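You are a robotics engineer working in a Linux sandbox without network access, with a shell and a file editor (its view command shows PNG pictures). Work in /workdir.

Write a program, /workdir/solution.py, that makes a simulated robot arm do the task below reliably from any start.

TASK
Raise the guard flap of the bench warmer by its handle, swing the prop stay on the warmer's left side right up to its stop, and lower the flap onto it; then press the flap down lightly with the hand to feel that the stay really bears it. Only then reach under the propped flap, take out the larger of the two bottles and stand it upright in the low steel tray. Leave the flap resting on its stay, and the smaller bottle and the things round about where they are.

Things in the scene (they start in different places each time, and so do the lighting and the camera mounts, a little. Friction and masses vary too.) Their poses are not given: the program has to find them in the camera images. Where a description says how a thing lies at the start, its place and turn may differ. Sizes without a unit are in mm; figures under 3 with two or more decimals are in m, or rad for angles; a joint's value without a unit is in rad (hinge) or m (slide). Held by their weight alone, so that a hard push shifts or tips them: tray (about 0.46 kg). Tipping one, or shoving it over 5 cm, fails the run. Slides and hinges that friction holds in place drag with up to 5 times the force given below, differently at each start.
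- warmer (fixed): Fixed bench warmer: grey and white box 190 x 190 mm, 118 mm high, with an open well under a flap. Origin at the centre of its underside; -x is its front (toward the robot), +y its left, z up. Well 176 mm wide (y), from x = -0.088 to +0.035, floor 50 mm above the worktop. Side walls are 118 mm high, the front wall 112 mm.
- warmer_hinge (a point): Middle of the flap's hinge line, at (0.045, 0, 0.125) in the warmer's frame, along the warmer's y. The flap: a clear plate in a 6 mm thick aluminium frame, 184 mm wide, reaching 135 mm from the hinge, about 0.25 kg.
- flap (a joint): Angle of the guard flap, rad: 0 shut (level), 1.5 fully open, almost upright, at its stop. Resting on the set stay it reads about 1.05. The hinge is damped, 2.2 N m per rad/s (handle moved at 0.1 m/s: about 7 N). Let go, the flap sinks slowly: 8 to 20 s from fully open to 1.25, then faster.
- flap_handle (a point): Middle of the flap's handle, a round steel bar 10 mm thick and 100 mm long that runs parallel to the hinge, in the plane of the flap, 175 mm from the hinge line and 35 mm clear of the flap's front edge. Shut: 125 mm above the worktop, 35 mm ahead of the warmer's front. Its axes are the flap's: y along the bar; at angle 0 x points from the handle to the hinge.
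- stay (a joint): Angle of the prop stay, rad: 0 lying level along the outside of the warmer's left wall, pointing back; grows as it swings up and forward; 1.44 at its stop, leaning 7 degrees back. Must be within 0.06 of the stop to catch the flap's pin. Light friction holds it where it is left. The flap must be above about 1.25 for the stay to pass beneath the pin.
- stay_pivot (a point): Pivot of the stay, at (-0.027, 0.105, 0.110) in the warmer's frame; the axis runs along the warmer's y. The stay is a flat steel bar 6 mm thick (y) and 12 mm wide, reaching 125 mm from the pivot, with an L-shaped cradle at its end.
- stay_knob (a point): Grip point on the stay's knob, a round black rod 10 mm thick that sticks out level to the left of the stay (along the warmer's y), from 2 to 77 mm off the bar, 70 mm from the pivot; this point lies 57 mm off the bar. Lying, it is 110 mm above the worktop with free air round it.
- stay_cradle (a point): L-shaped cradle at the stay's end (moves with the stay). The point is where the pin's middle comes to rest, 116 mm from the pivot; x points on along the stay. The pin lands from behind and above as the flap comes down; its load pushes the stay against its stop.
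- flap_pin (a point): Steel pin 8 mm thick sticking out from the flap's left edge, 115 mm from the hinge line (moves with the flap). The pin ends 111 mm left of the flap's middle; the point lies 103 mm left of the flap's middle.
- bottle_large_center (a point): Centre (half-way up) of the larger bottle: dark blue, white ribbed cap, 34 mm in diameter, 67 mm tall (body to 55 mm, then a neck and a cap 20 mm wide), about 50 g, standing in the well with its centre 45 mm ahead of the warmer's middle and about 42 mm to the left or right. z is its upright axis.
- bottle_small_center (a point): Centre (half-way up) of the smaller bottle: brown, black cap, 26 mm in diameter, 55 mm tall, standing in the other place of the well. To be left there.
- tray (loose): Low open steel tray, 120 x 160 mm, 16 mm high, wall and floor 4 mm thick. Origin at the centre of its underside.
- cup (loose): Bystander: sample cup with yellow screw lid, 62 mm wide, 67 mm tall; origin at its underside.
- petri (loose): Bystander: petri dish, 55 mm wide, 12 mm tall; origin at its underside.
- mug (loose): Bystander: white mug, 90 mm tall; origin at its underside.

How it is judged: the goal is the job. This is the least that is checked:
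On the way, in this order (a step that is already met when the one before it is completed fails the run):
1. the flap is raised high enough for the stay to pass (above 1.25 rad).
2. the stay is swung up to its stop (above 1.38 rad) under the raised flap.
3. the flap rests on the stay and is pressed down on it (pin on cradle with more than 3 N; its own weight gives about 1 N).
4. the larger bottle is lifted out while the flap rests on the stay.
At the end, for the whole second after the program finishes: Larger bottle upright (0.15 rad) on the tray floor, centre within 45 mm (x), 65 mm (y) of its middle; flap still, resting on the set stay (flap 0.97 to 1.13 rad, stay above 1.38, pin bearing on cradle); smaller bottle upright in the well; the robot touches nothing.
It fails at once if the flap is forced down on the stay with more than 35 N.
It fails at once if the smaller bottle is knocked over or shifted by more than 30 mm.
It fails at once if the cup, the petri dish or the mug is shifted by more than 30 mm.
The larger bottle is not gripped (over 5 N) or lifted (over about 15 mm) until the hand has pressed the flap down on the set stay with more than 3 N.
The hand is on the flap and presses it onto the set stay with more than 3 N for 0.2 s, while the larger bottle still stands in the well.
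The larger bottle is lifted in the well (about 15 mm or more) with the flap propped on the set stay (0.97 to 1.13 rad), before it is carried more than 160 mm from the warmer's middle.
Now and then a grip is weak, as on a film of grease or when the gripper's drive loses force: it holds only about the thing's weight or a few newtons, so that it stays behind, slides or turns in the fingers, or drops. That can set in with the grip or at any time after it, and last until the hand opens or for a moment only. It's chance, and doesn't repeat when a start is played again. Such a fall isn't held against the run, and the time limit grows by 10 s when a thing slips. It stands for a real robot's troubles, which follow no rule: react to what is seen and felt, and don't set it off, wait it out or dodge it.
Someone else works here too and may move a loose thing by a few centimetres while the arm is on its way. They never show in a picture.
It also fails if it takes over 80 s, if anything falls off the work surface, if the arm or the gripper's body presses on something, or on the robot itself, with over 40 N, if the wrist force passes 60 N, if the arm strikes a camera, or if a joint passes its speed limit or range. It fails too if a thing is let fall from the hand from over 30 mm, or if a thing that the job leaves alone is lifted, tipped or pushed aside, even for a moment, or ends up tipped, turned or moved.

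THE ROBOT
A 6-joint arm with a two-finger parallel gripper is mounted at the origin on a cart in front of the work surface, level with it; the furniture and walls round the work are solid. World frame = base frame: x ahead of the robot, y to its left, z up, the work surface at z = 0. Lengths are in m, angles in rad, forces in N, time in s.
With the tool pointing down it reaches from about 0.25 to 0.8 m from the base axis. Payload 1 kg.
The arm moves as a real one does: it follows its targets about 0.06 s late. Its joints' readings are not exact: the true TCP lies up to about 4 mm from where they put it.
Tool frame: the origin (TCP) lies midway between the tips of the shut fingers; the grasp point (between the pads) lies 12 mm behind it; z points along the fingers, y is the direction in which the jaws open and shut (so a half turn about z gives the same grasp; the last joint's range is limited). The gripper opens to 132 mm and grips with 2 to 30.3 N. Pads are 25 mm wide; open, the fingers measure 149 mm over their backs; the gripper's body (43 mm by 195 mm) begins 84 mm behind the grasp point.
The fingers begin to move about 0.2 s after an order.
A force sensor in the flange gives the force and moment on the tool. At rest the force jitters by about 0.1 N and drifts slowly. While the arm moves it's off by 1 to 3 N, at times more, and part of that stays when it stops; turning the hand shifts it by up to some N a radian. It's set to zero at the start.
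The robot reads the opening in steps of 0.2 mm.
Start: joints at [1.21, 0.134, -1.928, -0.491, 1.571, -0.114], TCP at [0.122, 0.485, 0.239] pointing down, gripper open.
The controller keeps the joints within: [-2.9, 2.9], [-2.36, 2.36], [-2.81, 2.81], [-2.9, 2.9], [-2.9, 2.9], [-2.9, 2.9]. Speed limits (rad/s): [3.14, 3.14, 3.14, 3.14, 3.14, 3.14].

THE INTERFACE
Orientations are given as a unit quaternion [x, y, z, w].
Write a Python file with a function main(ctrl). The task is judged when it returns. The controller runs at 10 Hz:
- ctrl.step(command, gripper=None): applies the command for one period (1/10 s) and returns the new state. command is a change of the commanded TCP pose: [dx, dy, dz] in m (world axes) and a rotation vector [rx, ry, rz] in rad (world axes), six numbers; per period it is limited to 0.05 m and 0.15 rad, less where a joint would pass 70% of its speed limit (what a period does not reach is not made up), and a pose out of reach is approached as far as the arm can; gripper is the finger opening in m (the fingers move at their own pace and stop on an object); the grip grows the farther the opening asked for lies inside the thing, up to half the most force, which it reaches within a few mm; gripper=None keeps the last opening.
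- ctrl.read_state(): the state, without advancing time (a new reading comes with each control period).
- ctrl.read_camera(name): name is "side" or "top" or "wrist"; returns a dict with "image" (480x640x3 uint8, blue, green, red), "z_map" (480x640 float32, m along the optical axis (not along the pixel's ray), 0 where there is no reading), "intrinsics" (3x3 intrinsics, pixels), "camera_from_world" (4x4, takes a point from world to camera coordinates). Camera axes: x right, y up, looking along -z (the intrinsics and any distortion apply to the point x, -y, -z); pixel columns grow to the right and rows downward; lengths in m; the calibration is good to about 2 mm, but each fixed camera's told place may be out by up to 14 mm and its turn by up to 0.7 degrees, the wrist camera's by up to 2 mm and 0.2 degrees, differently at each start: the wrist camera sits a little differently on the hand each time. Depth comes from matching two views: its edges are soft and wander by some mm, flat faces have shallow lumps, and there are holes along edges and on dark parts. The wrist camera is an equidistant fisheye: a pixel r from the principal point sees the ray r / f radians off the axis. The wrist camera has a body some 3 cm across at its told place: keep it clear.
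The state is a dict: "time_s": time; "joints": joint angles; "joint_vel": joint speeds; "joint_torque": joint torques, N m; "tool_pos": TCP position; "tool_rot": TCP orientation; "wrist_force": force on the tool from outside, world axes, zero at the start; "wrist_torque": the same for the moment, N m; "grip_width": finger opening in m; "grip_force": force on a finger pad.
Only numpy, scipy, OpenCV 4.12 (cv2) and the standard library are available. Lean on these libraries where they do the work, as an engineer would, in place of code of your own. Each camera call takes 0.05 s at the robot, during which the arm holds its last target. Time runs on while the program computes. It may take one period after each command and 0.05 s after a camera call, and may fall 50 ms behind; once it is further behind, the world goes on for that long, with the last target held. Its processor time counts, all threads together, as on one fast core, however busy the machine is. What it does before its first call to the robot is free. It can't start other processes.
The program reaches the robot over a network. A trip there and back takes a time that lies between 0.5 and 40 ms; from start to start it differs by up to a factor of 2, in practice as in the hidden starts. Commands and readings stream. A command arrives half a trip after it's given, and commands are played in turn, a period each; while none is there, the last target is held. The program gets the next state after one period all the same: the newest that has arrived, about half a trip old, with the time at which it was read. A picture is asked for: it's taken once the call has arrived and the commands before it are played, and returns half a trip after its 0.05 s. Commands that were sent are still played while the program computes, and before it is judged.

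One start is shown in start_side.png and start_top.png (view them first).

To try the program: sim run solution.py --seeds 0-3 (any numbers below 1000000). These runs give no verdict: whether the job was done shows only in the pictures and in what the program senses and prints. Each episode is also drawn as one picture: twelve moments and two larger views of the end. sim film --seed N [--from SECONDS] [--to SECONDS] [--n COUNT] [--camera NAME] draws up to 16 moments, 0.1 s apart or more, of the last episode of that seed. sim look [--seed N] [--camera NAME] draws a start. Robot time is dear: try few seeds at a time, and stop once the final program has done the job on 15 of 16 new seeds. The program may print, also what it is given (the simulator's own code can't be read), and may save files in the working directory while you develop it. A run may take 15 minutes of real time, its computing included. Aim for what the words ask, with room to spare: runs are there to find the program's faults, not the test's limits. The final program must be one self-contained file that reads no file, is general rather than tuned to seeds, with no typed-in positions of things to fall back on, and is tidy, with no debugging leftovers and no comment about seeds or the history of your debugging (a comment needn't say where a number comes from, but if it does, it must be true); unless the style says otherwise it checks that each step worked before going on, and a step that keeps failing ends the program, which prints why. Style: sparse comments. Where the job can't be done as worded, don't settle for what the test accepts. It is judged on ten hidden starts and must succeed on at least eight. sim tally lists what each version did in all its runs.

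View /workdir/start_side.png

View /workdir/start_top.png

```bash
cd /workdir; ls -la; sim --help; nproc; python3 -V; python3 -c "import scipy, numpy; print(scipy.__version__, numpy.__version__)"; python3 -c "import matplotlib"
```

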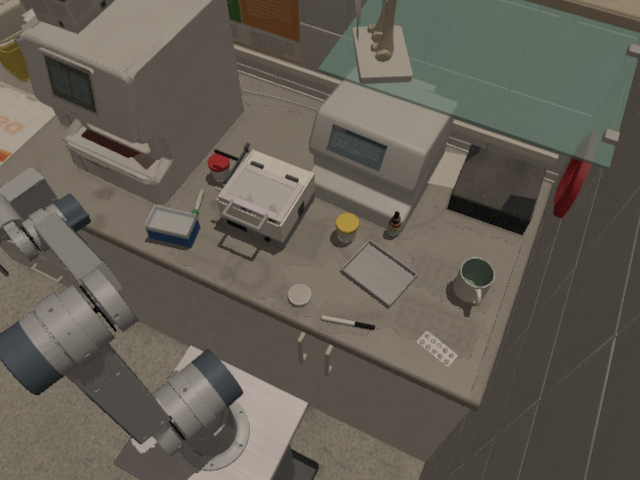

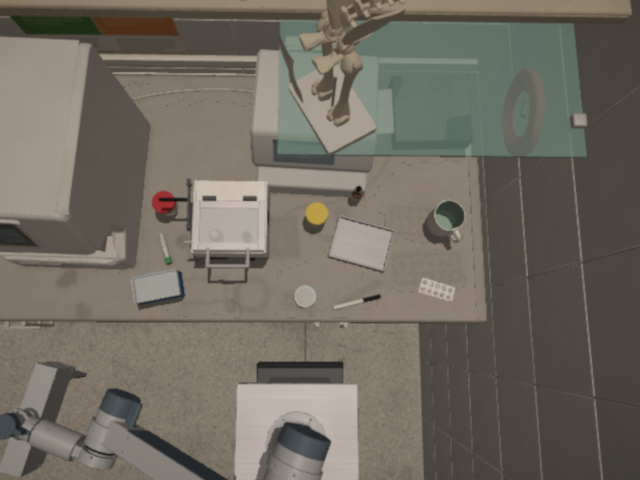

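```text
total 748
drwxr-xr-x  3 agent agent   4096 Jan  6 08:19 .
drwxr-xr-x 23 root  root    4096 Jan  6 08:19 ..
drwxr-xr-x  2 agent agent   4096 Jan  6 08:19 pics
-rw-r--r--  1 agent agent 460341 Jan  1  1970 start_side.png
-rw-r--r--  1 agent agent 288615 Jan  1  1970 start_top.png
usage: sim [-h] {run,look,film,tally} ...

positional arguments:
  {run,look,film,tally}

options:
  -h, --help            show this help message and exit
4
Python 3.13.15
1.16.1 2.3.5
Traceback (most recent call last):
  File "<string>", line 1, in <module>
    import matplotlib
ModuleNotFoundError: No module named 'matplotlib'
```

```bash
cd /workdir; for c in run look film tally; do sim $c --help; done; ls pics; for s in 1 2 3; do sim look --seed $s; done; ls pics
```

```text
usage: sim run [-h] [--seeds SEEDS] [--film] program

positional arguments:
  program

options:
  -h, --help     show this help message and exit
  --seeds SEEDS
  --film
usage: sim look [-h] [--seed SEED] [--camera CAMERA]

options:
  -h, --help       show this help message and exit
  --seed SEED
  --camera CAMERA
usage: sim film [-h] [--seed SEED] [--from START] [--to STOP] [--n N]
                [--camera CAMERA]

options:
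  -h, --help       show this help message and exit
  --seed SEED
  --from START
  --to STOP
  --n N
  --camera CAMERA
usage: sim tally [-h] [program]

positional arguments:
  program

options:
  -h, --help  show this help message and exit
picture: /workdir/pics/look_1.png
picture: /workdir/pics/look_2.png
picture: /workdir/pics/look_3.png
look_1.png
look_2.png
look_3.png
```

View /workdir/pics/look_1.png

View /workdir/pics/look_2.png

View /workdir/pics/look_3.png

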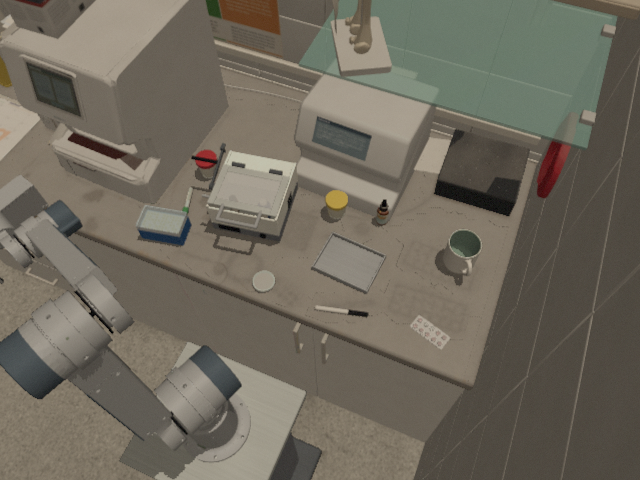

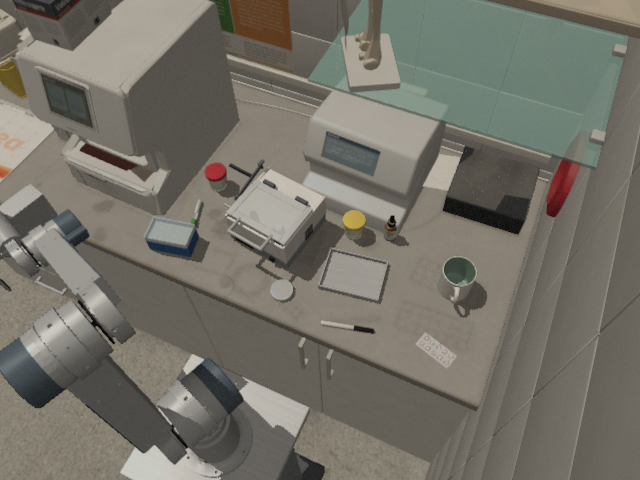

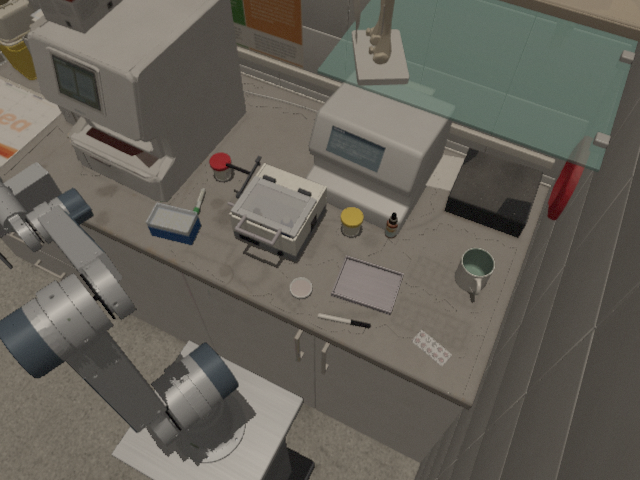

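```bash
cd /workdir; mkdir -p dev data; cat > dev/p0.py <<'E'
import pickle, os, numpy as np
def main(ctrl):
    d={n:ctrl.read_camera(n) for n in ("top","side","wrist")}
    d['top2']=ctrl.read_camera('top')
    d['s']=ctrl.read_state()
    print(d['s']); 
    for n in ("top","side","wrist"): print(n,d[n].keys(),d[n]['intrinsics'],np.linalg.inv(d[n]['camera_from_world']).round(3))
    import time
    pickle.dump(d,open('/workdir/data/s_%d.pkl'%int(d['top']['image'].sum()),'wb'))
E
sim run dev/p0.py --seeds 0-5 | cut -c1-400; ls -lt data
```

```text
seed 0: ran (1.61 s)
  peaks (forces smoothed over 0.04 s; joint_speed as a share of its limit): {'wrist_N': 0.01, 'joint_speed': 0.0}
  printed:
    {'time_s': 0.3, 'joints': array([ 1.21019923,  0.13447665, -1.92932819, -0.49062272,  1.57080021,
           -0.11380033]), 'joint_vel': array([-0.00148474,  0.0002293 , -0.00084072, -0.00273638, -0.00227695,
            0.00100294]), 'joint_torque': array([ 2.73784153e-03, -1.22543173e+01,  9.57481262e+00, -1.90823118e+00,
           -6.13990942e-02, -1.85566202e-03]), 'tool_pos': array([0.12195434, 0.48428534, 0.23759063]), 'tool_rot': array([ 7.88763995e-01,  6.14694996e-01, -1.01910918e-03,  6.20024163e-04]), 'wrist_force': array([-0.12873588, -0.03736629, -0.07083472]), 'wrist_torque': array([-0.00363189,  0.00631619,  0.00543726]), 'grip_force': 0.0, 'grip_width': 0.13173800000000002}
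    top dict_keys(['image', 'z_map', 'intrinsics', 'camera_from_world']) [[516.78470478   0.         315.0084567 ]
     [  0.         516.78470478 237.95605463]
     [  0.           0.           1.        ]] [[-0.003  0.983 -0.182  0.292]
     [-1.    -0.003  0.002 -0.022]
     [ 0.002  0.182  0.983  1.404]
     [ 0.     0.     0.     1.   ]]
    side dict_keys(['image', 'z_map', 'intrinsics', 'camera_from_world']) [[553.39163159   0.         326.25520622]
     [  0.         553.39163159 233.82968838]
     [  0.           0.           1.        ]] [[ 0.385  0.783 -0.49  -0.172]
     [-0.923  0.315 -0.221 -0.354]
     [-0.019  0.537  0.843  1.262]
     [ 0.     0.     0.     1.   ]]
    wrist dict_keys(['image', 'z_map', 'intrinsics', 'camera_from_world']) [[398.54703537   0.         311.4347123 ]
     [  0.         398.54703537 240.97993466]
     [  0.           0.           1.        ]] [[ 0.97   0.235  0.067  0.121]
     [-0.244  0.934  0.262  0.561]
     [-0.001 -0.27   0.963  0.393]
     [ 0.     0.     0.     1.   ]]
seed 1: ran (1.58 s)
  peaks (forces smoothed over 0.04 s; joint_speed as a share of its limit): {'wrist_N': 0.01, 'joint_speed': 0.0}
  printed:
    {'time_s': 0.275, 'joints': array([ 1.21020235,  0.13447957, -1.92932591, -0.49062334,  1.57080242,
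           -0.11380023]), 'joint_vel': array([ 1.79420184e-03,  8.98138734e-04, -3.13993667e-04,  1.32413457e-03,
            8.78130087e-04,  1.40729864e-05]), 'joint_torque': array([-1.21941359e-04, -1.22600597e+01,  9.61036593e+00, -1.92490798e+00,
           -3.48556976e-02,  4.89490005e-05]), 'tool_pos': array([0.12195272, 0.48428677, 0.2375903 ]), 'tool_rot': array([ 7.88763066e-01,  6.14696188e-01, -1.01969187e-03,  6.19086444e-04]), 'wrist_force': array([-0.13946157, -0.10385653, -0.29018619]), 'wrist_torque': array([-0.00206559,  0.00366372,  0.00119005]), 'grip_force': 0.0, 'grip_width': 0.13173800000000002}
    top dict_keys(['image', 'z_map', 'intrinsics', 'camera_from_world']) [[516.78470478   0.         315.0084567 ]
     [  0.         516.78470478 237.95605463]
     [  0.           0.           1.        ]] [[-1.900e-02  9.870e-01 -1.590e-01  2.820e-01]
     [-1.000e+00 -1.900e-02  1.000e-03 -3.000e-02]
     [-2.000e-03  1.590e-01  9.870e-01  1.393e+00]
     [ 0.000e+00  0.000e+00  0.000e+00  1.000e+00]]
    side dict_keys(['image', 'z_map', 'intrinsics', 'camera_from_world']) [[553.39163159   0.         326.25520622]
     [  0.         553.39163159 233.82968838]
     [  0.           0.           1.        ]] [[ 0.385  0.792 -0.474 -0.154]
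     [-0.923  0.328 -0.202 -0.35 ]
     [-0.005  0.515  0.857  1.286]
     [ 0.     0.     0.     1.   ]]
    wrist dict_keys(['image', 'z_map', 'intrinsics', 'camera_from_world']) [[398.54703537   0.         311.4347123 ]
     [  0.         398.54703537 240.97993466]
     [  0.           0.           1.        ]] [[ 0.97   0.235  0.067  0.121]
     [-0.244  0.934  0.262  0.561]
     [-0.001 -0.27   0.963  0.393]
     [ 0.     0.     0.     1.   ]]
seed 2: ran (1.57 s)
  peaks (forces smoothed over 0.04 s; joint_speed as a share of its limit): {'wrist_N': 0.01, 'joint_speed': 0.0}
  printed:
    {'time_s': 0.2667, 'joints': array([ 1.21019783,  0.13447837, -1.92932562, -0.49062405,  1.57080287,
           -0.11379942]), 'joint_vel': array([ 0.00180196, -0.00141244,  0.00226096, -0.00294657,  0.00014627,
            0.00256886]), 'joint_torque': array([ -0.01561006, -12.26263384,   9.6079993 ,  -1.92050067,
             0.02047037,  -0.03495   ]), 'tool_pos': array([0.12195491, 0.48428651, 0.23759114]), 'tool_rot': array([ 7.88764704e-01,  6.14694088e-01, -1.01886844e-03,  6.18321062e-04]), 'wrist_force': array([ 0.09226441, -0.09601397,  0.03226956]), 'wrist_torque': array([ 1.30625154e-05,  5.32065497e-04, -4.20335313e-03]), 'grip_force': 0.0, 'grip_width': 0.13173800000000002}
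    top dict_keys(['image', 'z_map', 'intrinsics', 'camera_from_world']) [[516.78470478   0.         315.0084567 ]
     [  0.         516.78470478 237.95605463]
     [  0.           0.           1.        ]] [[-0.03   0.983 -0.181  0.275]
     [-0.999 -0.032 -0.005 -0.041]
     [-0.01   0.181  0.983  1.43 ]
     [ 0.     0.     0.     1.   ]]
    side dict_keys(['image', 'z_map', 'intrinsics', 'camera_from_world']) [[553.39163159   0.         326.25520622]
     [  0.         553.39163159 233.82968838]
     [  0.           0.           1.        ]] [[ 0.417  0.762 -0.496 -0.147]
     [-0.909  0.341 -0.241 -0.35 ]
     [-0.014  0.551  0.835  1.282]
     [ 0.     0.     0.     1.   ]]
    wrist dict_keys(['image', 'z_map', 'intrinsics', 'camera_from_world']) [[398.54703537   0.         311.4347123 ]
     [  0.         398.54703537 240.97993466]
     [  0.           0.           1.        ]] [[ 0.97   0.235  0.067  0.121]
     [-0.244  0.934  0.262  0.561]
     [-0.001 -0.27   0.963  0.393]
     [ 0.     0.     0.     1.   ]]
seed 3: ran (1.57 s)
  peaks (forces smoothed over 0.04 s; joint_speed as a share of its limit): {'wrist_N': 0.01, 'joint_speed': 0.0}
  printed:
    {'time_s': 0.2667, 'joints': array([ 1.21019943,  0.13447877, -1.92932781, -0.49062456,  1.57080168,
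           -0.11380152]), 'joint_vel': array([-0.00069989,  0.00123363,  0.00013669, -0.00180977,  0.0009064 ,
            0.0027857 ]), 'joint_torque': array([-1.65162358e-02, -1.22759004e+01,  9.54409661e+00, -1.91833635e+00,
           -1.02356491e-02,  2.44090248e-02]), 'tool_pos': array([0.12195413, 0.48428595, 0.23759004]), 'tool_rot': array([ 7.88763566e-01,  6.14695546e-01, -1.01944944e-03,  6.19368782e-04]), 'wrist_force': array([-0.06705142,  0.1330129 , -0.16783421]), 'wrist_torque': array([-0.00416878, -0.00432547, -0.00247349]), 'grip_force': 0.0, 'grip_width': 0.13173800000000002}
    top dict_keys(['image', 'z_map', 'intrinsics', 'camera_from_world']) [[516.78470478   0.         315.0084567 ]
     [  0.         516.78470478 237.95605463]
     [  0.           0.           1.        ]] [[-0.012  0.986 -0.165  0.29 ]
     [-1.    -0.012  0.002 -0.041]
     [-0.     0.165  0.986  1.424]
     [ 0.     0.     0.     1.   ]]
    side dict_keys(['image', 'z_map', 'intrinsics', 'camera_from_world']) [[553.39163159   0.         326.25520622]
     [  0.         553.39163159 233.82968838]
     [  0.           0.           1.        ]] [[ 0.444  0.746 -0.496 -0.173]
     [-0.895  0.386 -0.222 -0.349]
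     [ 0.026  0.543  0.839  1.28 ]
     [ 0.     0.     0.     1.   ]]
    wrist dict_keys(['image', 'z_map', 'intrinsics', 'camera_from_world']) [[398.54703537   0.         311.4347123 ]
     [  0.         398.54703537 240.97993466]
     [  0.           0.           1.        ]] [[ 0.97   0.235  0.067  0.121]
     [-0.244  0.934  0.262  0.561]
     [-0.001 -0.27   0.963  0.393]
     [ 0.     0.     0.     1.   ]]
seed 4: ran (1.6 s)
  peaks (forces smoothed over 0.04 s; joint_speed as a share of its limit): {'wrist_N': 0.01, 'joint_speed': 0.0}
  printed:
    {'time_s': 0.2917, 'joints': array([ 1.2102006 ,  0.13447962, -1.92932748, -0.49062204,  1.57080211,
           -0.11380175]), 'joint_vel': array([ 0.00337687,  0.00151239,  0.00166714,  0.00184157,  0.00064327,
           -0.00179364]), 'joint_torque': array([ 1.08219496e-02, -1.22556340e+01,  9.55650997e+00, -1.90716989e+00,
           -2.01890266e-02,  3.74530708e-03]), 'tool_pos': array([0.12195332, 0.48428572, 0.23758937]), 'tool_rot': array([ 7.88763135e-01,  6.14696096e-01, -1.02085720e-03,  6.19981040e-04]), 'wrist_force': array([-0.1377586 , -0.04978023, -0.28313694]), 'wrist_torque': array([-0.00256759, -0.00037513,  0.00019517]), 'grip_force': 0.0, 'grip_width': 0.13173800000000002}
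    top dict_keys(['image', 'z_map', 'intrinsics', 'camera_from_world']) [[516.78470478   0.         315.0084567 ]
     [  0.         516.78470478 237.95605463]
     [  0.           0.           1.        ]] [[-0.038  0.982 -0.184  0.286]
     [-0.999 -0.037  0.009 -0.033]
     [ 0.002  0.184  0.983  1.386]
     [ 0.     0.     0.     1.   ]]
    side dict_keys(['image', 'z_map', 'intrinsics', 'camera_from_world']) [[553.39163159   0.         326.25520622]
     [  0.         553.39163159 233.82968838]
     [  0.           0.           1.        ]] [[ 0.404  0.77  -0.494 -0.166]
     [-0.915  0.344 -0.213 -0.352]
     [ 0.006  0.538  0.843  1.286]
     [ 0.     0.     0.     1.   ]]
    wrist dict_keys(['image', 'z_map', 'intrinsics', 'camera_from_world']) [[398.54703537   0.         311.4347123 ]
     [  0.         398.54703537 240.97993466]
     [  0.           0.           1.        ]] [[ 0.97   0.235  0.067  0.121]
     [-0.244  0.934  0.262  0.561]
     [-0.001 -0.27   0.963  0.393]
     [ 0.     0.     0.     1.   ]]
seed 5: ran (1.62 s)
  peaks (forces smoothed over 0.04 s; joint_speed as a share of its limit): {'wrist_N': 0.01, 'joint_speed': 0.0}
  printed:
    {'time_s': 0.3083, 'joints': array([ 1.21019842,  0.13447887, -1.92932847, -0.49062474,  1.57080135,
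           -0.11379669]), 'joint_vel': array([ 0.00142826, -0.001049  ,  0.00209291, -0.00146976,  0.00013343,
           -0.00034812]), 'joint_torque': array([ 5.36493940e-03, -1.22919986e+01,  9.58946752e+00, -1.96134320e+00,
            2.80764663e-03, -7.71435826e-03]), 'tool_pos': array([0.12195461, 0.48428561, 0.23758972]), 'tool_rot': array([ 7.88765363e-01,  6.14693239e-01, -1.01961154e-03,  6.19664308e-04]), 'wrist_force': array([-0.09785162, -0.09411498, -0.10098246]), 'wrist_torque': array([-0.00416934, -0.0001851 , -0.00191033]), 'grip_force': 0.0, 'grip_width': 0.13173800000000002}
    top dict_keys(['image', 'z_map', 'intrinsics', 'camera_from_world']) [[516.78470478   0.         315.0084567 ]
     [  0.         516.78470478 237.95605463]
     [  0.           0.           1.        ]] [[-2.500e-02  9.810e-01 -1.910e-01  2.630e-01]
     [-1.000e+00 -2.400e-02  5.000e-03 -3.400e-02]
     [ 1.000e-03  1.910e-01  9.820e-01  1.418e+00]
     [ 0.000e+00  0.000e+00  0.000e+00  1.000e+00]]
    side dict_keys(['image', 'z_map', 'intrinsics', 'camera_from_world']) [[553.39163159   0.         326.25520622]
     [  0.         553.39163159 233.82968838]
     [  0.           0.           1.        ]] [[ 0.44   0.762 -0.475 -0.148]
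     [-0.898  0.365 -0.247 -0.361]
     [-0.015  0.535  0.845  1.276]
     [ 0.     0.     0.     1.   ]]
    wrist dict_keys(['image', 'z_map', 'intrinsics', 'camera_from_world']) [[398.54703537   0.         311.4347123 ]
     [  0.         398.54703537 240.97993466]
     [  0.           0.           1.        ]] [[ 0.97   0.235  0.067  0.121]
     [-0.244  0.934  0.262  0.561]
     [-0.001 -0.27   0.963  0.393]
     [ 0.     0.     0.     1.   ]]
6 run
total 50424
-rw-r--r-- 1 agent agent 8603956 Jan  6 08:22 s_96508463.pkl
-rw-r--r-- 1 agent agent 8603956 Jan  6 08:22 s_100927665.pkl
-rw-r--r-- 1 agent agent 8603956 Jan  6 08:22 s_102886016.pkl
-rw-r--r-- 1 agent agent 8603956 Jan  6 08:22 s_96260396.pkl
-rw-r--r-- 1 agent agent 8603956 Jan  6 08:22 s_102171480.pkl
-rw-r--r-- 1 agent agent 8603956 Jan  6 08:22 s_99858183.pkl
```

```bash
cd /workdir; i=0; for f in $(ls -tr data/s_*); do mv $f data/start$i.pkl; i=$((i+1)); done
cat > dev/u.py <<'E'
import pickle, numpy as np, cv2
from scipy.spatial.transform import Rotation as R
np.set_printoptions(precision=4,suppress=True,linewidth=160)
def cloud(c,fish=False):
    K=c['intrinsics'];z=c['z_map'];v,u=np.mgrid[:480,:640]
    x=(u-K[0,2])/K[0,0];y=(v-K[1,2])/K[1,1]
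    if fish:
        r=np.hypot(x,y);s=np.tan(r)/np.maximum(r,1e-9);x=x*s;y=y*s
    P=np.stack([x*z,-y*z,-z],-1);T=np.linalg.inv(c['camera_from_world'])
    W=P@T[:3,:3].T+T[:3,3];W[z==0]=np.nan;return W
def ortho(W,img,x0,x1,y0,y1,res,zmax=.5,zlo=-.02):
    ok=np.isfinite(W[...,0]);P=W[ok];C=img[ok];o=np.argsort(P[:,2]);P=P[o];C=C[o]
    h=int((x1-x0)/res);w=int((y1-y0)/res)
    r=((x1-P[:,0])/res).astype(int);c=((y1-P[:,1])/res).astype(int);k=(r>=0)&(r<h)&(c>=0)&(c<w)
    A=np.zeros((h,w,3),np.uint8);H=np.zeros((h,w),np.uint8);M=np.zeros((h,w),bool)
    A[r[k],c[k]]=C[k];H[r[k],c[k]]=np.clip((P[k,2]-zlo)/(zmax-zlo)*255,0,255);M[r[k],c[k]]=1
    H=cv2.applyColorMap(H,cv2.COLORMAP_TURBO);H[~M]=0
    return A,H
E
cat > dev/a.py <<'E'
from u import *
d=pickle.load(open('/workdir/data/start0.pkl','rb'))
W=cloud(d['top']);W2=cloud(d['side'])
A,H=ortho(np.concatenate([W,W2]),np.concatenate([d['top']['image'],d['side']['image']]),0.2,1.1,-.6,.7,.004,.7)
A2,H2=ortho(W,d['top']['image'],0.25,.8,-.4,.45,.003,.16)
for x in np.arange(.2,1.1,.1): cv2.line(H,(0,int((1.1-x)/.004)),(8,int((1.1-x)/.004)),(255,255,255))
top=cv2.resize(np.hstack([A,H]),None,fx=2,fy=2,interpolation=0)
b=cv2.resize(np.hstack([A2,H2]),(top.shape[1],420),interpolation=0)
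cv2.imwrite('/workdir/pics/a.png',np.vstack([top,b]))
z=d['wrist']['z_map']
cv2.imwrite('/workdir/pics/b.png',np.hstack([d['wrist']['image'],cv2.applyColorMap(np.clip(z*600,0,255).astype('u1'),cv2.COLORMAP_TURBO)]))
s=d['s'];T=np.eye(4);T[:3,:3]=R.from_quat(s['tool_rot']).as_matrix();T[:3,3]=s['tool_pos']
print(T);print(np.linalg.inv(T)@np.linalg.inv(d['wrist']['camera_from_world']))
for n,(u,v) in dict(anl=(40,130),anlF=(100,250),anlc=(80,50),mid=(300,110),mid2=(262,120),mid3=(300,150),shelf=(450,140),sk=(330,100),red=(163,202),blue=(157,287),cup=(316,213),drop=(357,193),warm=(230,190),flap=(230,225),tray=(360,243),cab=(300,5)).items(): print(n,W[v,u])
E
cd dev; python3 a.py
```

View /workdir/pics/a.png

View /workdir/pics/b.png

```text
[[ 0.2443  0.9697 -0.0008  0.122 ]
 [ 0.9697 -0.2443 -0.0022  0.4843]
 [-0.0024 -0.0003 -1.      0.2376]
 [ 0.      0.      0.      1.    ]]
[[ 0.0003  0.9634  0.2682  0.0735]
 [ 1.     -0.0006  0.001  -0.0198]
 [ 0.0011  0.2682 -0.9634 -0.1557]
 [ 0.      0.      0.      1.    ]]
anl [0.6788 0.5026 0.4438]
anlF [0.4619 0.4433 0.2672]
anlc [0.8525 0.4358 0.4396]
mid [ 0.6648 -0.0188  0.5587]
mid2 [0.7661 0.0783 0.2702]
mid3 [ 0.5924 -0.0181  0.5543]
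shelf [ 0.6065 -0.2817  0.5572]
sk [ 0.6705 -0.0712  0.5861]
red [0.6195 0.3638 0.0705]
blue [0.392  0.3727 0.0652]
cup [ 0.5991 -0.0472  0.0026]
drop [ 0.6509 -0.1624  0.0204]
warm [nan nan nan]
flap [0.5425 0.1728 0.1312]
tray [ 0.5121 -0.1685  0.0038]
cab [ 0.7608 -0.0242  0.7199]
```

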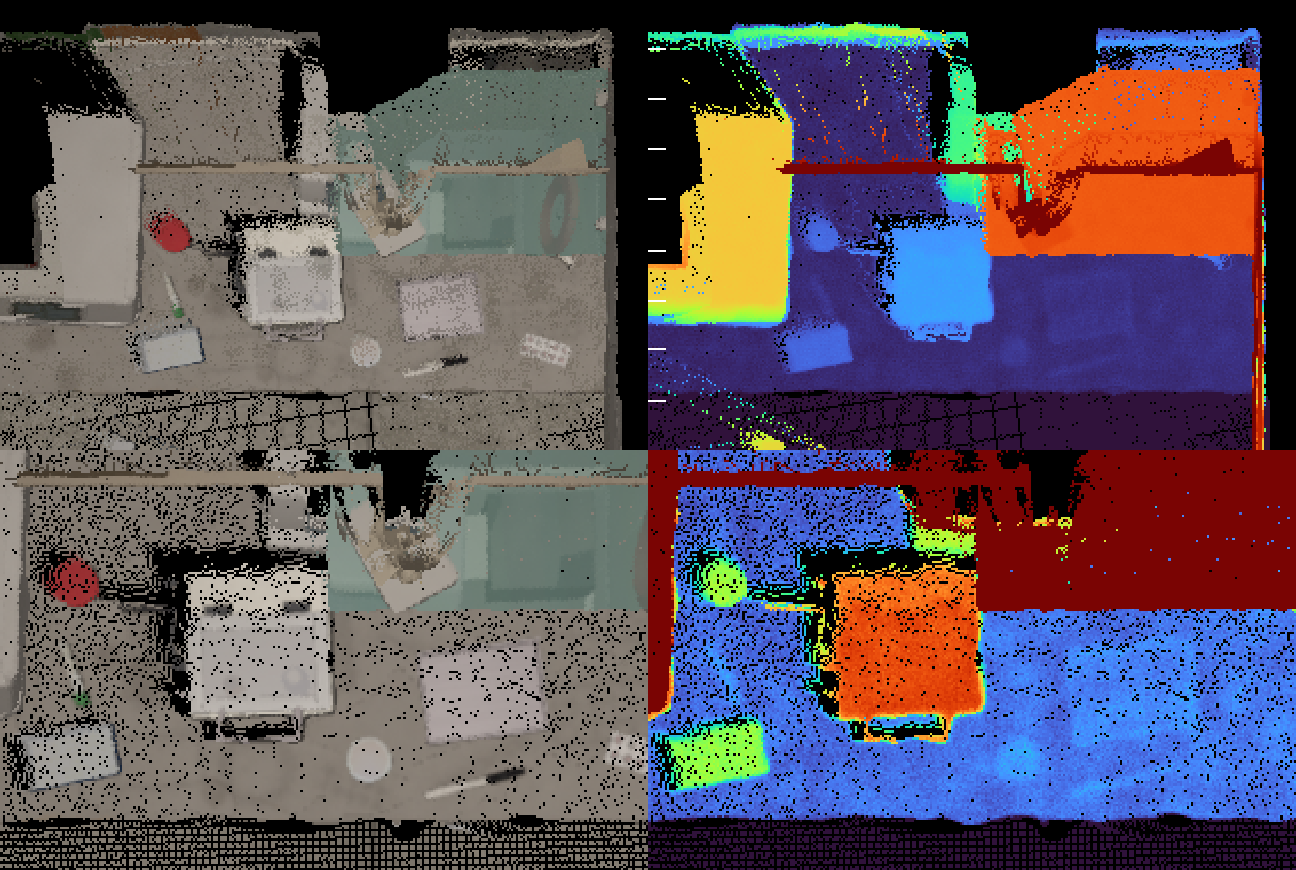

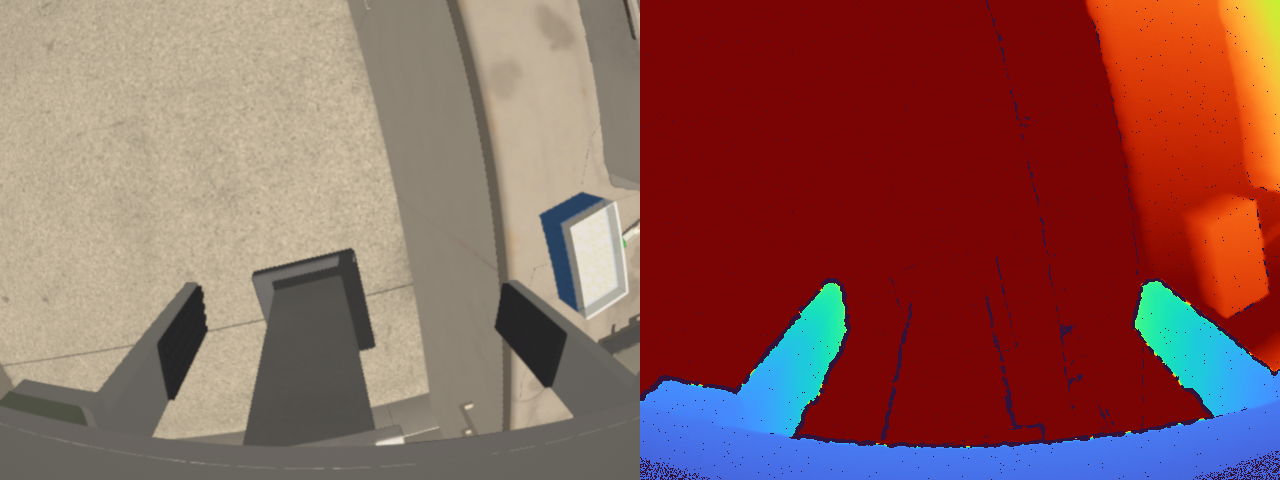

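```bash
cd /workdir; cat > dev/a.py <<'E'
from u import *
for i in range(6):
    d=pickle.load(open(f'/workdir/data/start{i}.pkl','rb'))
    for cam in('top','side'):
        W=cloud(d[cam]).reshape(-1,3);W=W[np.isfinite(W[:,0])]
        tb=W[(abs(W[:,2])<.03)&(W[:,0]>.35)&(W[:,0]<.6)&(abs(W[:,1])<.4)]
        P=W[(W[:,2]>.10)&(W[:,2]<.15)&(W[:,0]>.3)&(W[:,0]<.8)&(abs(W[:,1]-.1)<.3)]
        M=np.zeros((200,200),'u1');M[((P[:,0]-.2)/.004).astype(int),((P[:,1]+.3)/.004).astype(int)]=1
        M=cv2.morphologyEx(M,cv2.MORPH_CLOSE,np.ones((3,3)));M=cv2.morphologyEx(M,cv2.MORPH_OPEN,cv2.getStructuringElement(2,(13,13)))
        n,L,st,c=cv2.connectedComponentsWithStats(M);k=1+st[1:,4].argmax()
        r=cv2.minAreaRect((np.argwhere(L==k)*.004+[.202,-.298]).astype('f4'))
        A=W[(W[:,2]>.2)&(W[:,2]<.46)&(W[:,0]>.4)&(W[:,0]<.75)&(W[:,1]>.3)&(W[:,1]<.6)]
        print(i,cam,np.round(r[0],3),np.round(r[1],3),round((r[2]+45)%90-45,1),'table',np.median(tb[:,2]).round(4),'anl',np.percentile(A[:,:2],2,axis=0))
E
cd dev; python3 a.py; cd ..; for s in 10 11 12 13 14 15 16 17 18 19 20 21; do sim look --seed $s --camera top >/dev/null; done; ls pics; python3 -c "
import cv2,numpy as np,glob
I=[cv2.imread(glob.glob(f'pics/look_{s}*.png')[0])[120:340,60:500] for s in range(10,22)]
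cv2.imwrite('pics/a.png',np.vstack([np.hstack(I[i:i+3]) for i in range(0,12,3)]))"
```

View /workdir/pics/a.png

```text
0 top [0.548 0.112] [0.201 0.193] 2.0 table 0.0058 anl [0.4618 0.4177]
0 side [0.555 0.124] [0.204 0.207] 3.2 table 0.0022 anl [0.4639 0.4219]
1 top [0.568 0.129] [0.201 0.198] -8.7 table 0.0064 anl [0.47 0.43]
1 side [0.569 0.148] [0.213 0.217] -5.7 table 0.0065 anl [0.4663 0.4391]
2 top [0.553 0.194] [0.195 0.189] 10.3 table -0.005 anl [0.4503 0.4411]
2 side [0.556 0.165] [0.204 0.195] 10.3 table -0.0027 anl [0.458  0.4157]
3 top [0.577 0.123] [0.198 0.202] -11.3 table 0.0118 anl [0.4714 0.4232]
3 side [0.555 0.135] [0.2   0.163] -6.7 table -0.0153 anl [0.4518 0.4338]
4 top [0.568 0.144] [0.191 0.185] -8.5 table -0.0099 anl [0.4541 0.4269]
4 side [0.578 0.15 ] [0.209 0.19 ] -5.9 table -0.0091 anl [0.4501 0.4267]
5 top [0.573 0.164] [0.193 0.192] -5.2 table -0.0057 anl [0.4645 0.4225]
5 side [0.564 0.176] [0.212 0.222] -4.4 table 0.0134 anl [0.4484 0.425 ]
a.png
b.png
look_1.png
look_10.png
look_11.png
look_12.png
look_13.png
look_14.png
look_15.png
look_2.png
look_3.png
look_4.png
look_5.png
look_6.png
look_7.png
look_8.png
look_9.png
Traceback (most recent call last):
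  File "<string>", line 3, in <module>
    I=[cv2.imread(glob.glob(f'pics/look_{s}*.png')[0])[120:340,60:500] for s in range(10,22)]
                  ~~~~~~~~~~~~~~~~~~~~~~~~~~~~~~~~^^^
IndexError: list index out of range
```

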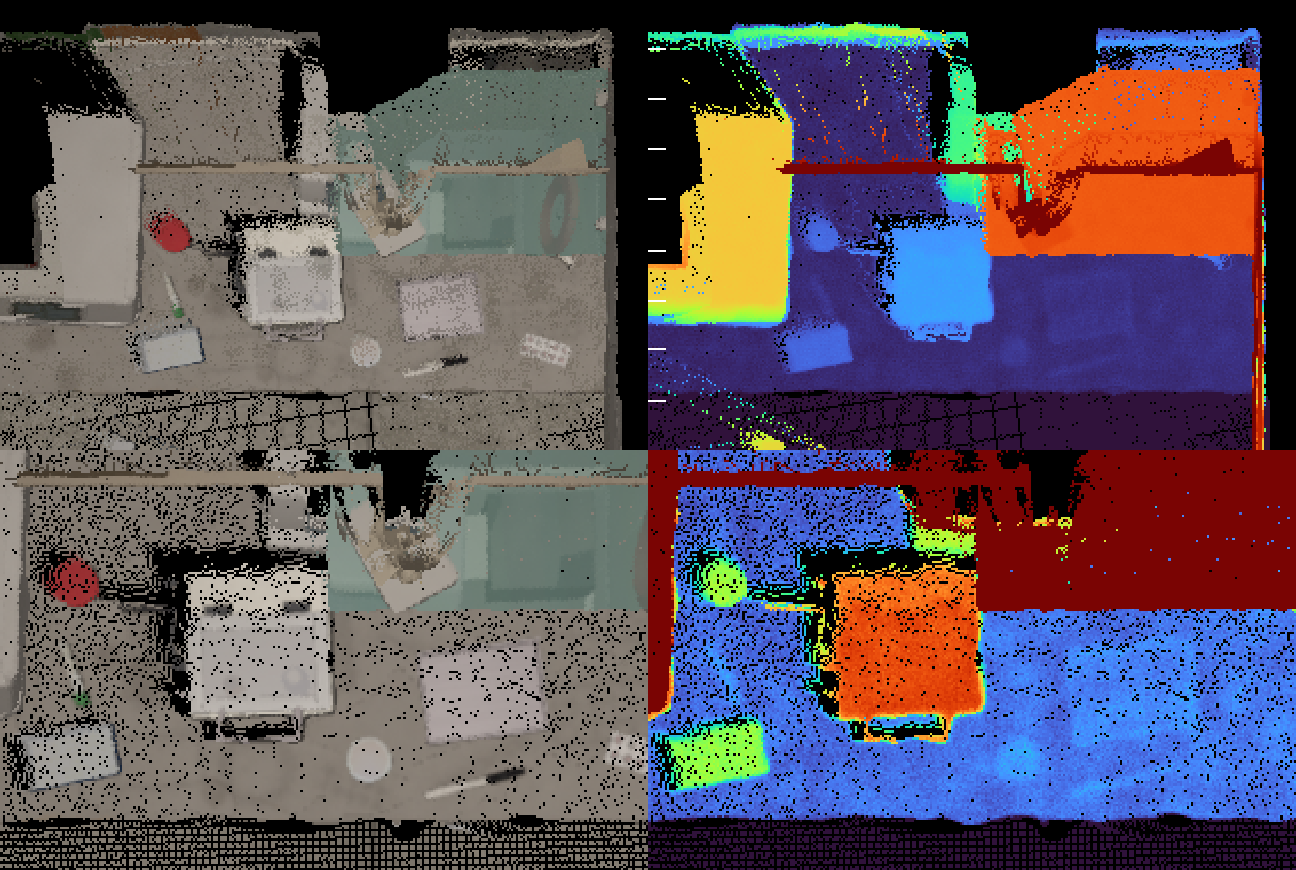

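```bash
cd /workdir; python3 -c "
import cv2,numpy as np,glob
I=[cv2.imread(f'pics/look_{s}.png')[120:340,60:500] for s in range(4,16)]
cv2.imwrite('pics/a.png',np.vstack([np.hstack(I[i:i+3]) for i in range(0,12,3)]))"
cat > dev/p1.py <<'E'
import pickle, numpy as np
from scipy.spatial.transform import Rotation as R
def ori(yaw,tilt,roll): # roll 0: camera outward
    return R.from_euler('ZYZ',[yaw,-tilt,0])*R.from_euler('x',np.pi)*R.from_euler('z',roll)
def main(ctrl):
    s=ctrl.read_state();p=s['tool_pos'].copy();r=R.from_quat(s['tool_rot']);log=[];pics=[]
    def go(p1,r1,T,g=None):
        nonlocal p,r
        n=int(T*10);dp=np.array(p1)-p;dr=(r1*r.inv()).as_rotvec();a=0
        for i in range(1,n+5):
            t=min(i/n,1);b=t*t*(3-2*t)
            s=ctrl.step(np.r_[dp,dr]*(b-a),g);a=b;s['cmd']=p+dp*b;log.append(s)
        p=np.array(p1);r=r1
        print(s['time_s'],(s['tool_pos']-p).round(4),(R.from_quat(s['tool_rot'])*r.inv()).as_rotvec().round(4),s['joints'].round(2),s['wrist_force'].round(1))
        pics.append({n:ctrl.read_camera(n) for n in('wrist','side','top')}|{'s':s})
    go([.33,.25,.27],ori(.3,.2,0),2)
    go([.45,.12,.22],ori(0,.5,0),1.5)
    go([.40,.12,.19],ori(0,.78,1.57),2,.04)
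    go([.52,.27,.22],ori(0,.7,1.57),1.5,0.0)
    go([.48,-.12,.12+.08],ori(0,.78,0),3,.06)
    go([.48,-.15,.10],ori(0,.78,0),1,.06)
    pickle.dump((log,pics),open('/workdir/data/p1.pkl','wb'))
E
sim run dev/p1.py --seeds 0
```

View /workdir/pics/a.png

```text
seed 0: ran (16.09 s)
  peaks (forces smoothed over 0.04 s; joint_speed as a share of its limit): {'wrist_N': 0.65, 'joint_speed': 0.38}
  printed:
    2.3917 [0.0004 0.0002 0.0011] [ 0.0007 -0.0028 -0.0011] [ 0.54 -0.21 -2.27 -0.68  1.52  0.23] [ 6.9 -5.7  0.6]
    4.5167 [0.0001 0.0006 0.0013] [-0.0002 -0.0033 -0.0003] [ 0.18  0.11 -2.44 -1.48  1.48  0.16] [ 7.1 -8.6  4.2]
    7.15 [0.0004 0.0003 0.0008] [-0.0017  0.0006 -0.0023] [ 0.25  0.51 -2.69 -2.4   1.4   1.75] [ -1.6 -19.4   0.5]
    9.2833 [-0.0004  0.0005  0.0006] [-0.0023  0.0011 -0.0012] [ 0.5   0.47 -2.12 -1.65  1.26  1.96] [ -1.8 -20.4   0.9]
    12.9167 [0.0002 0.001  0.001 ] [-0.0003 -0.0025  0.0005] [-0.51  0.46 -2.48 -2.08  1.92 -0.38] [ 6.  -8.5  7. ]
    14.55 [-0.      0.0004 -0.0003] [ 0.0011 -0.0006 -0.0008] [-0.59  0.88 -2.39 -2.39  1.97 -0.44] [ 5.1 -9.1  7.5]
seed 0 drawn, picture: /workdir/pics/film_7_0.png
1 run
```

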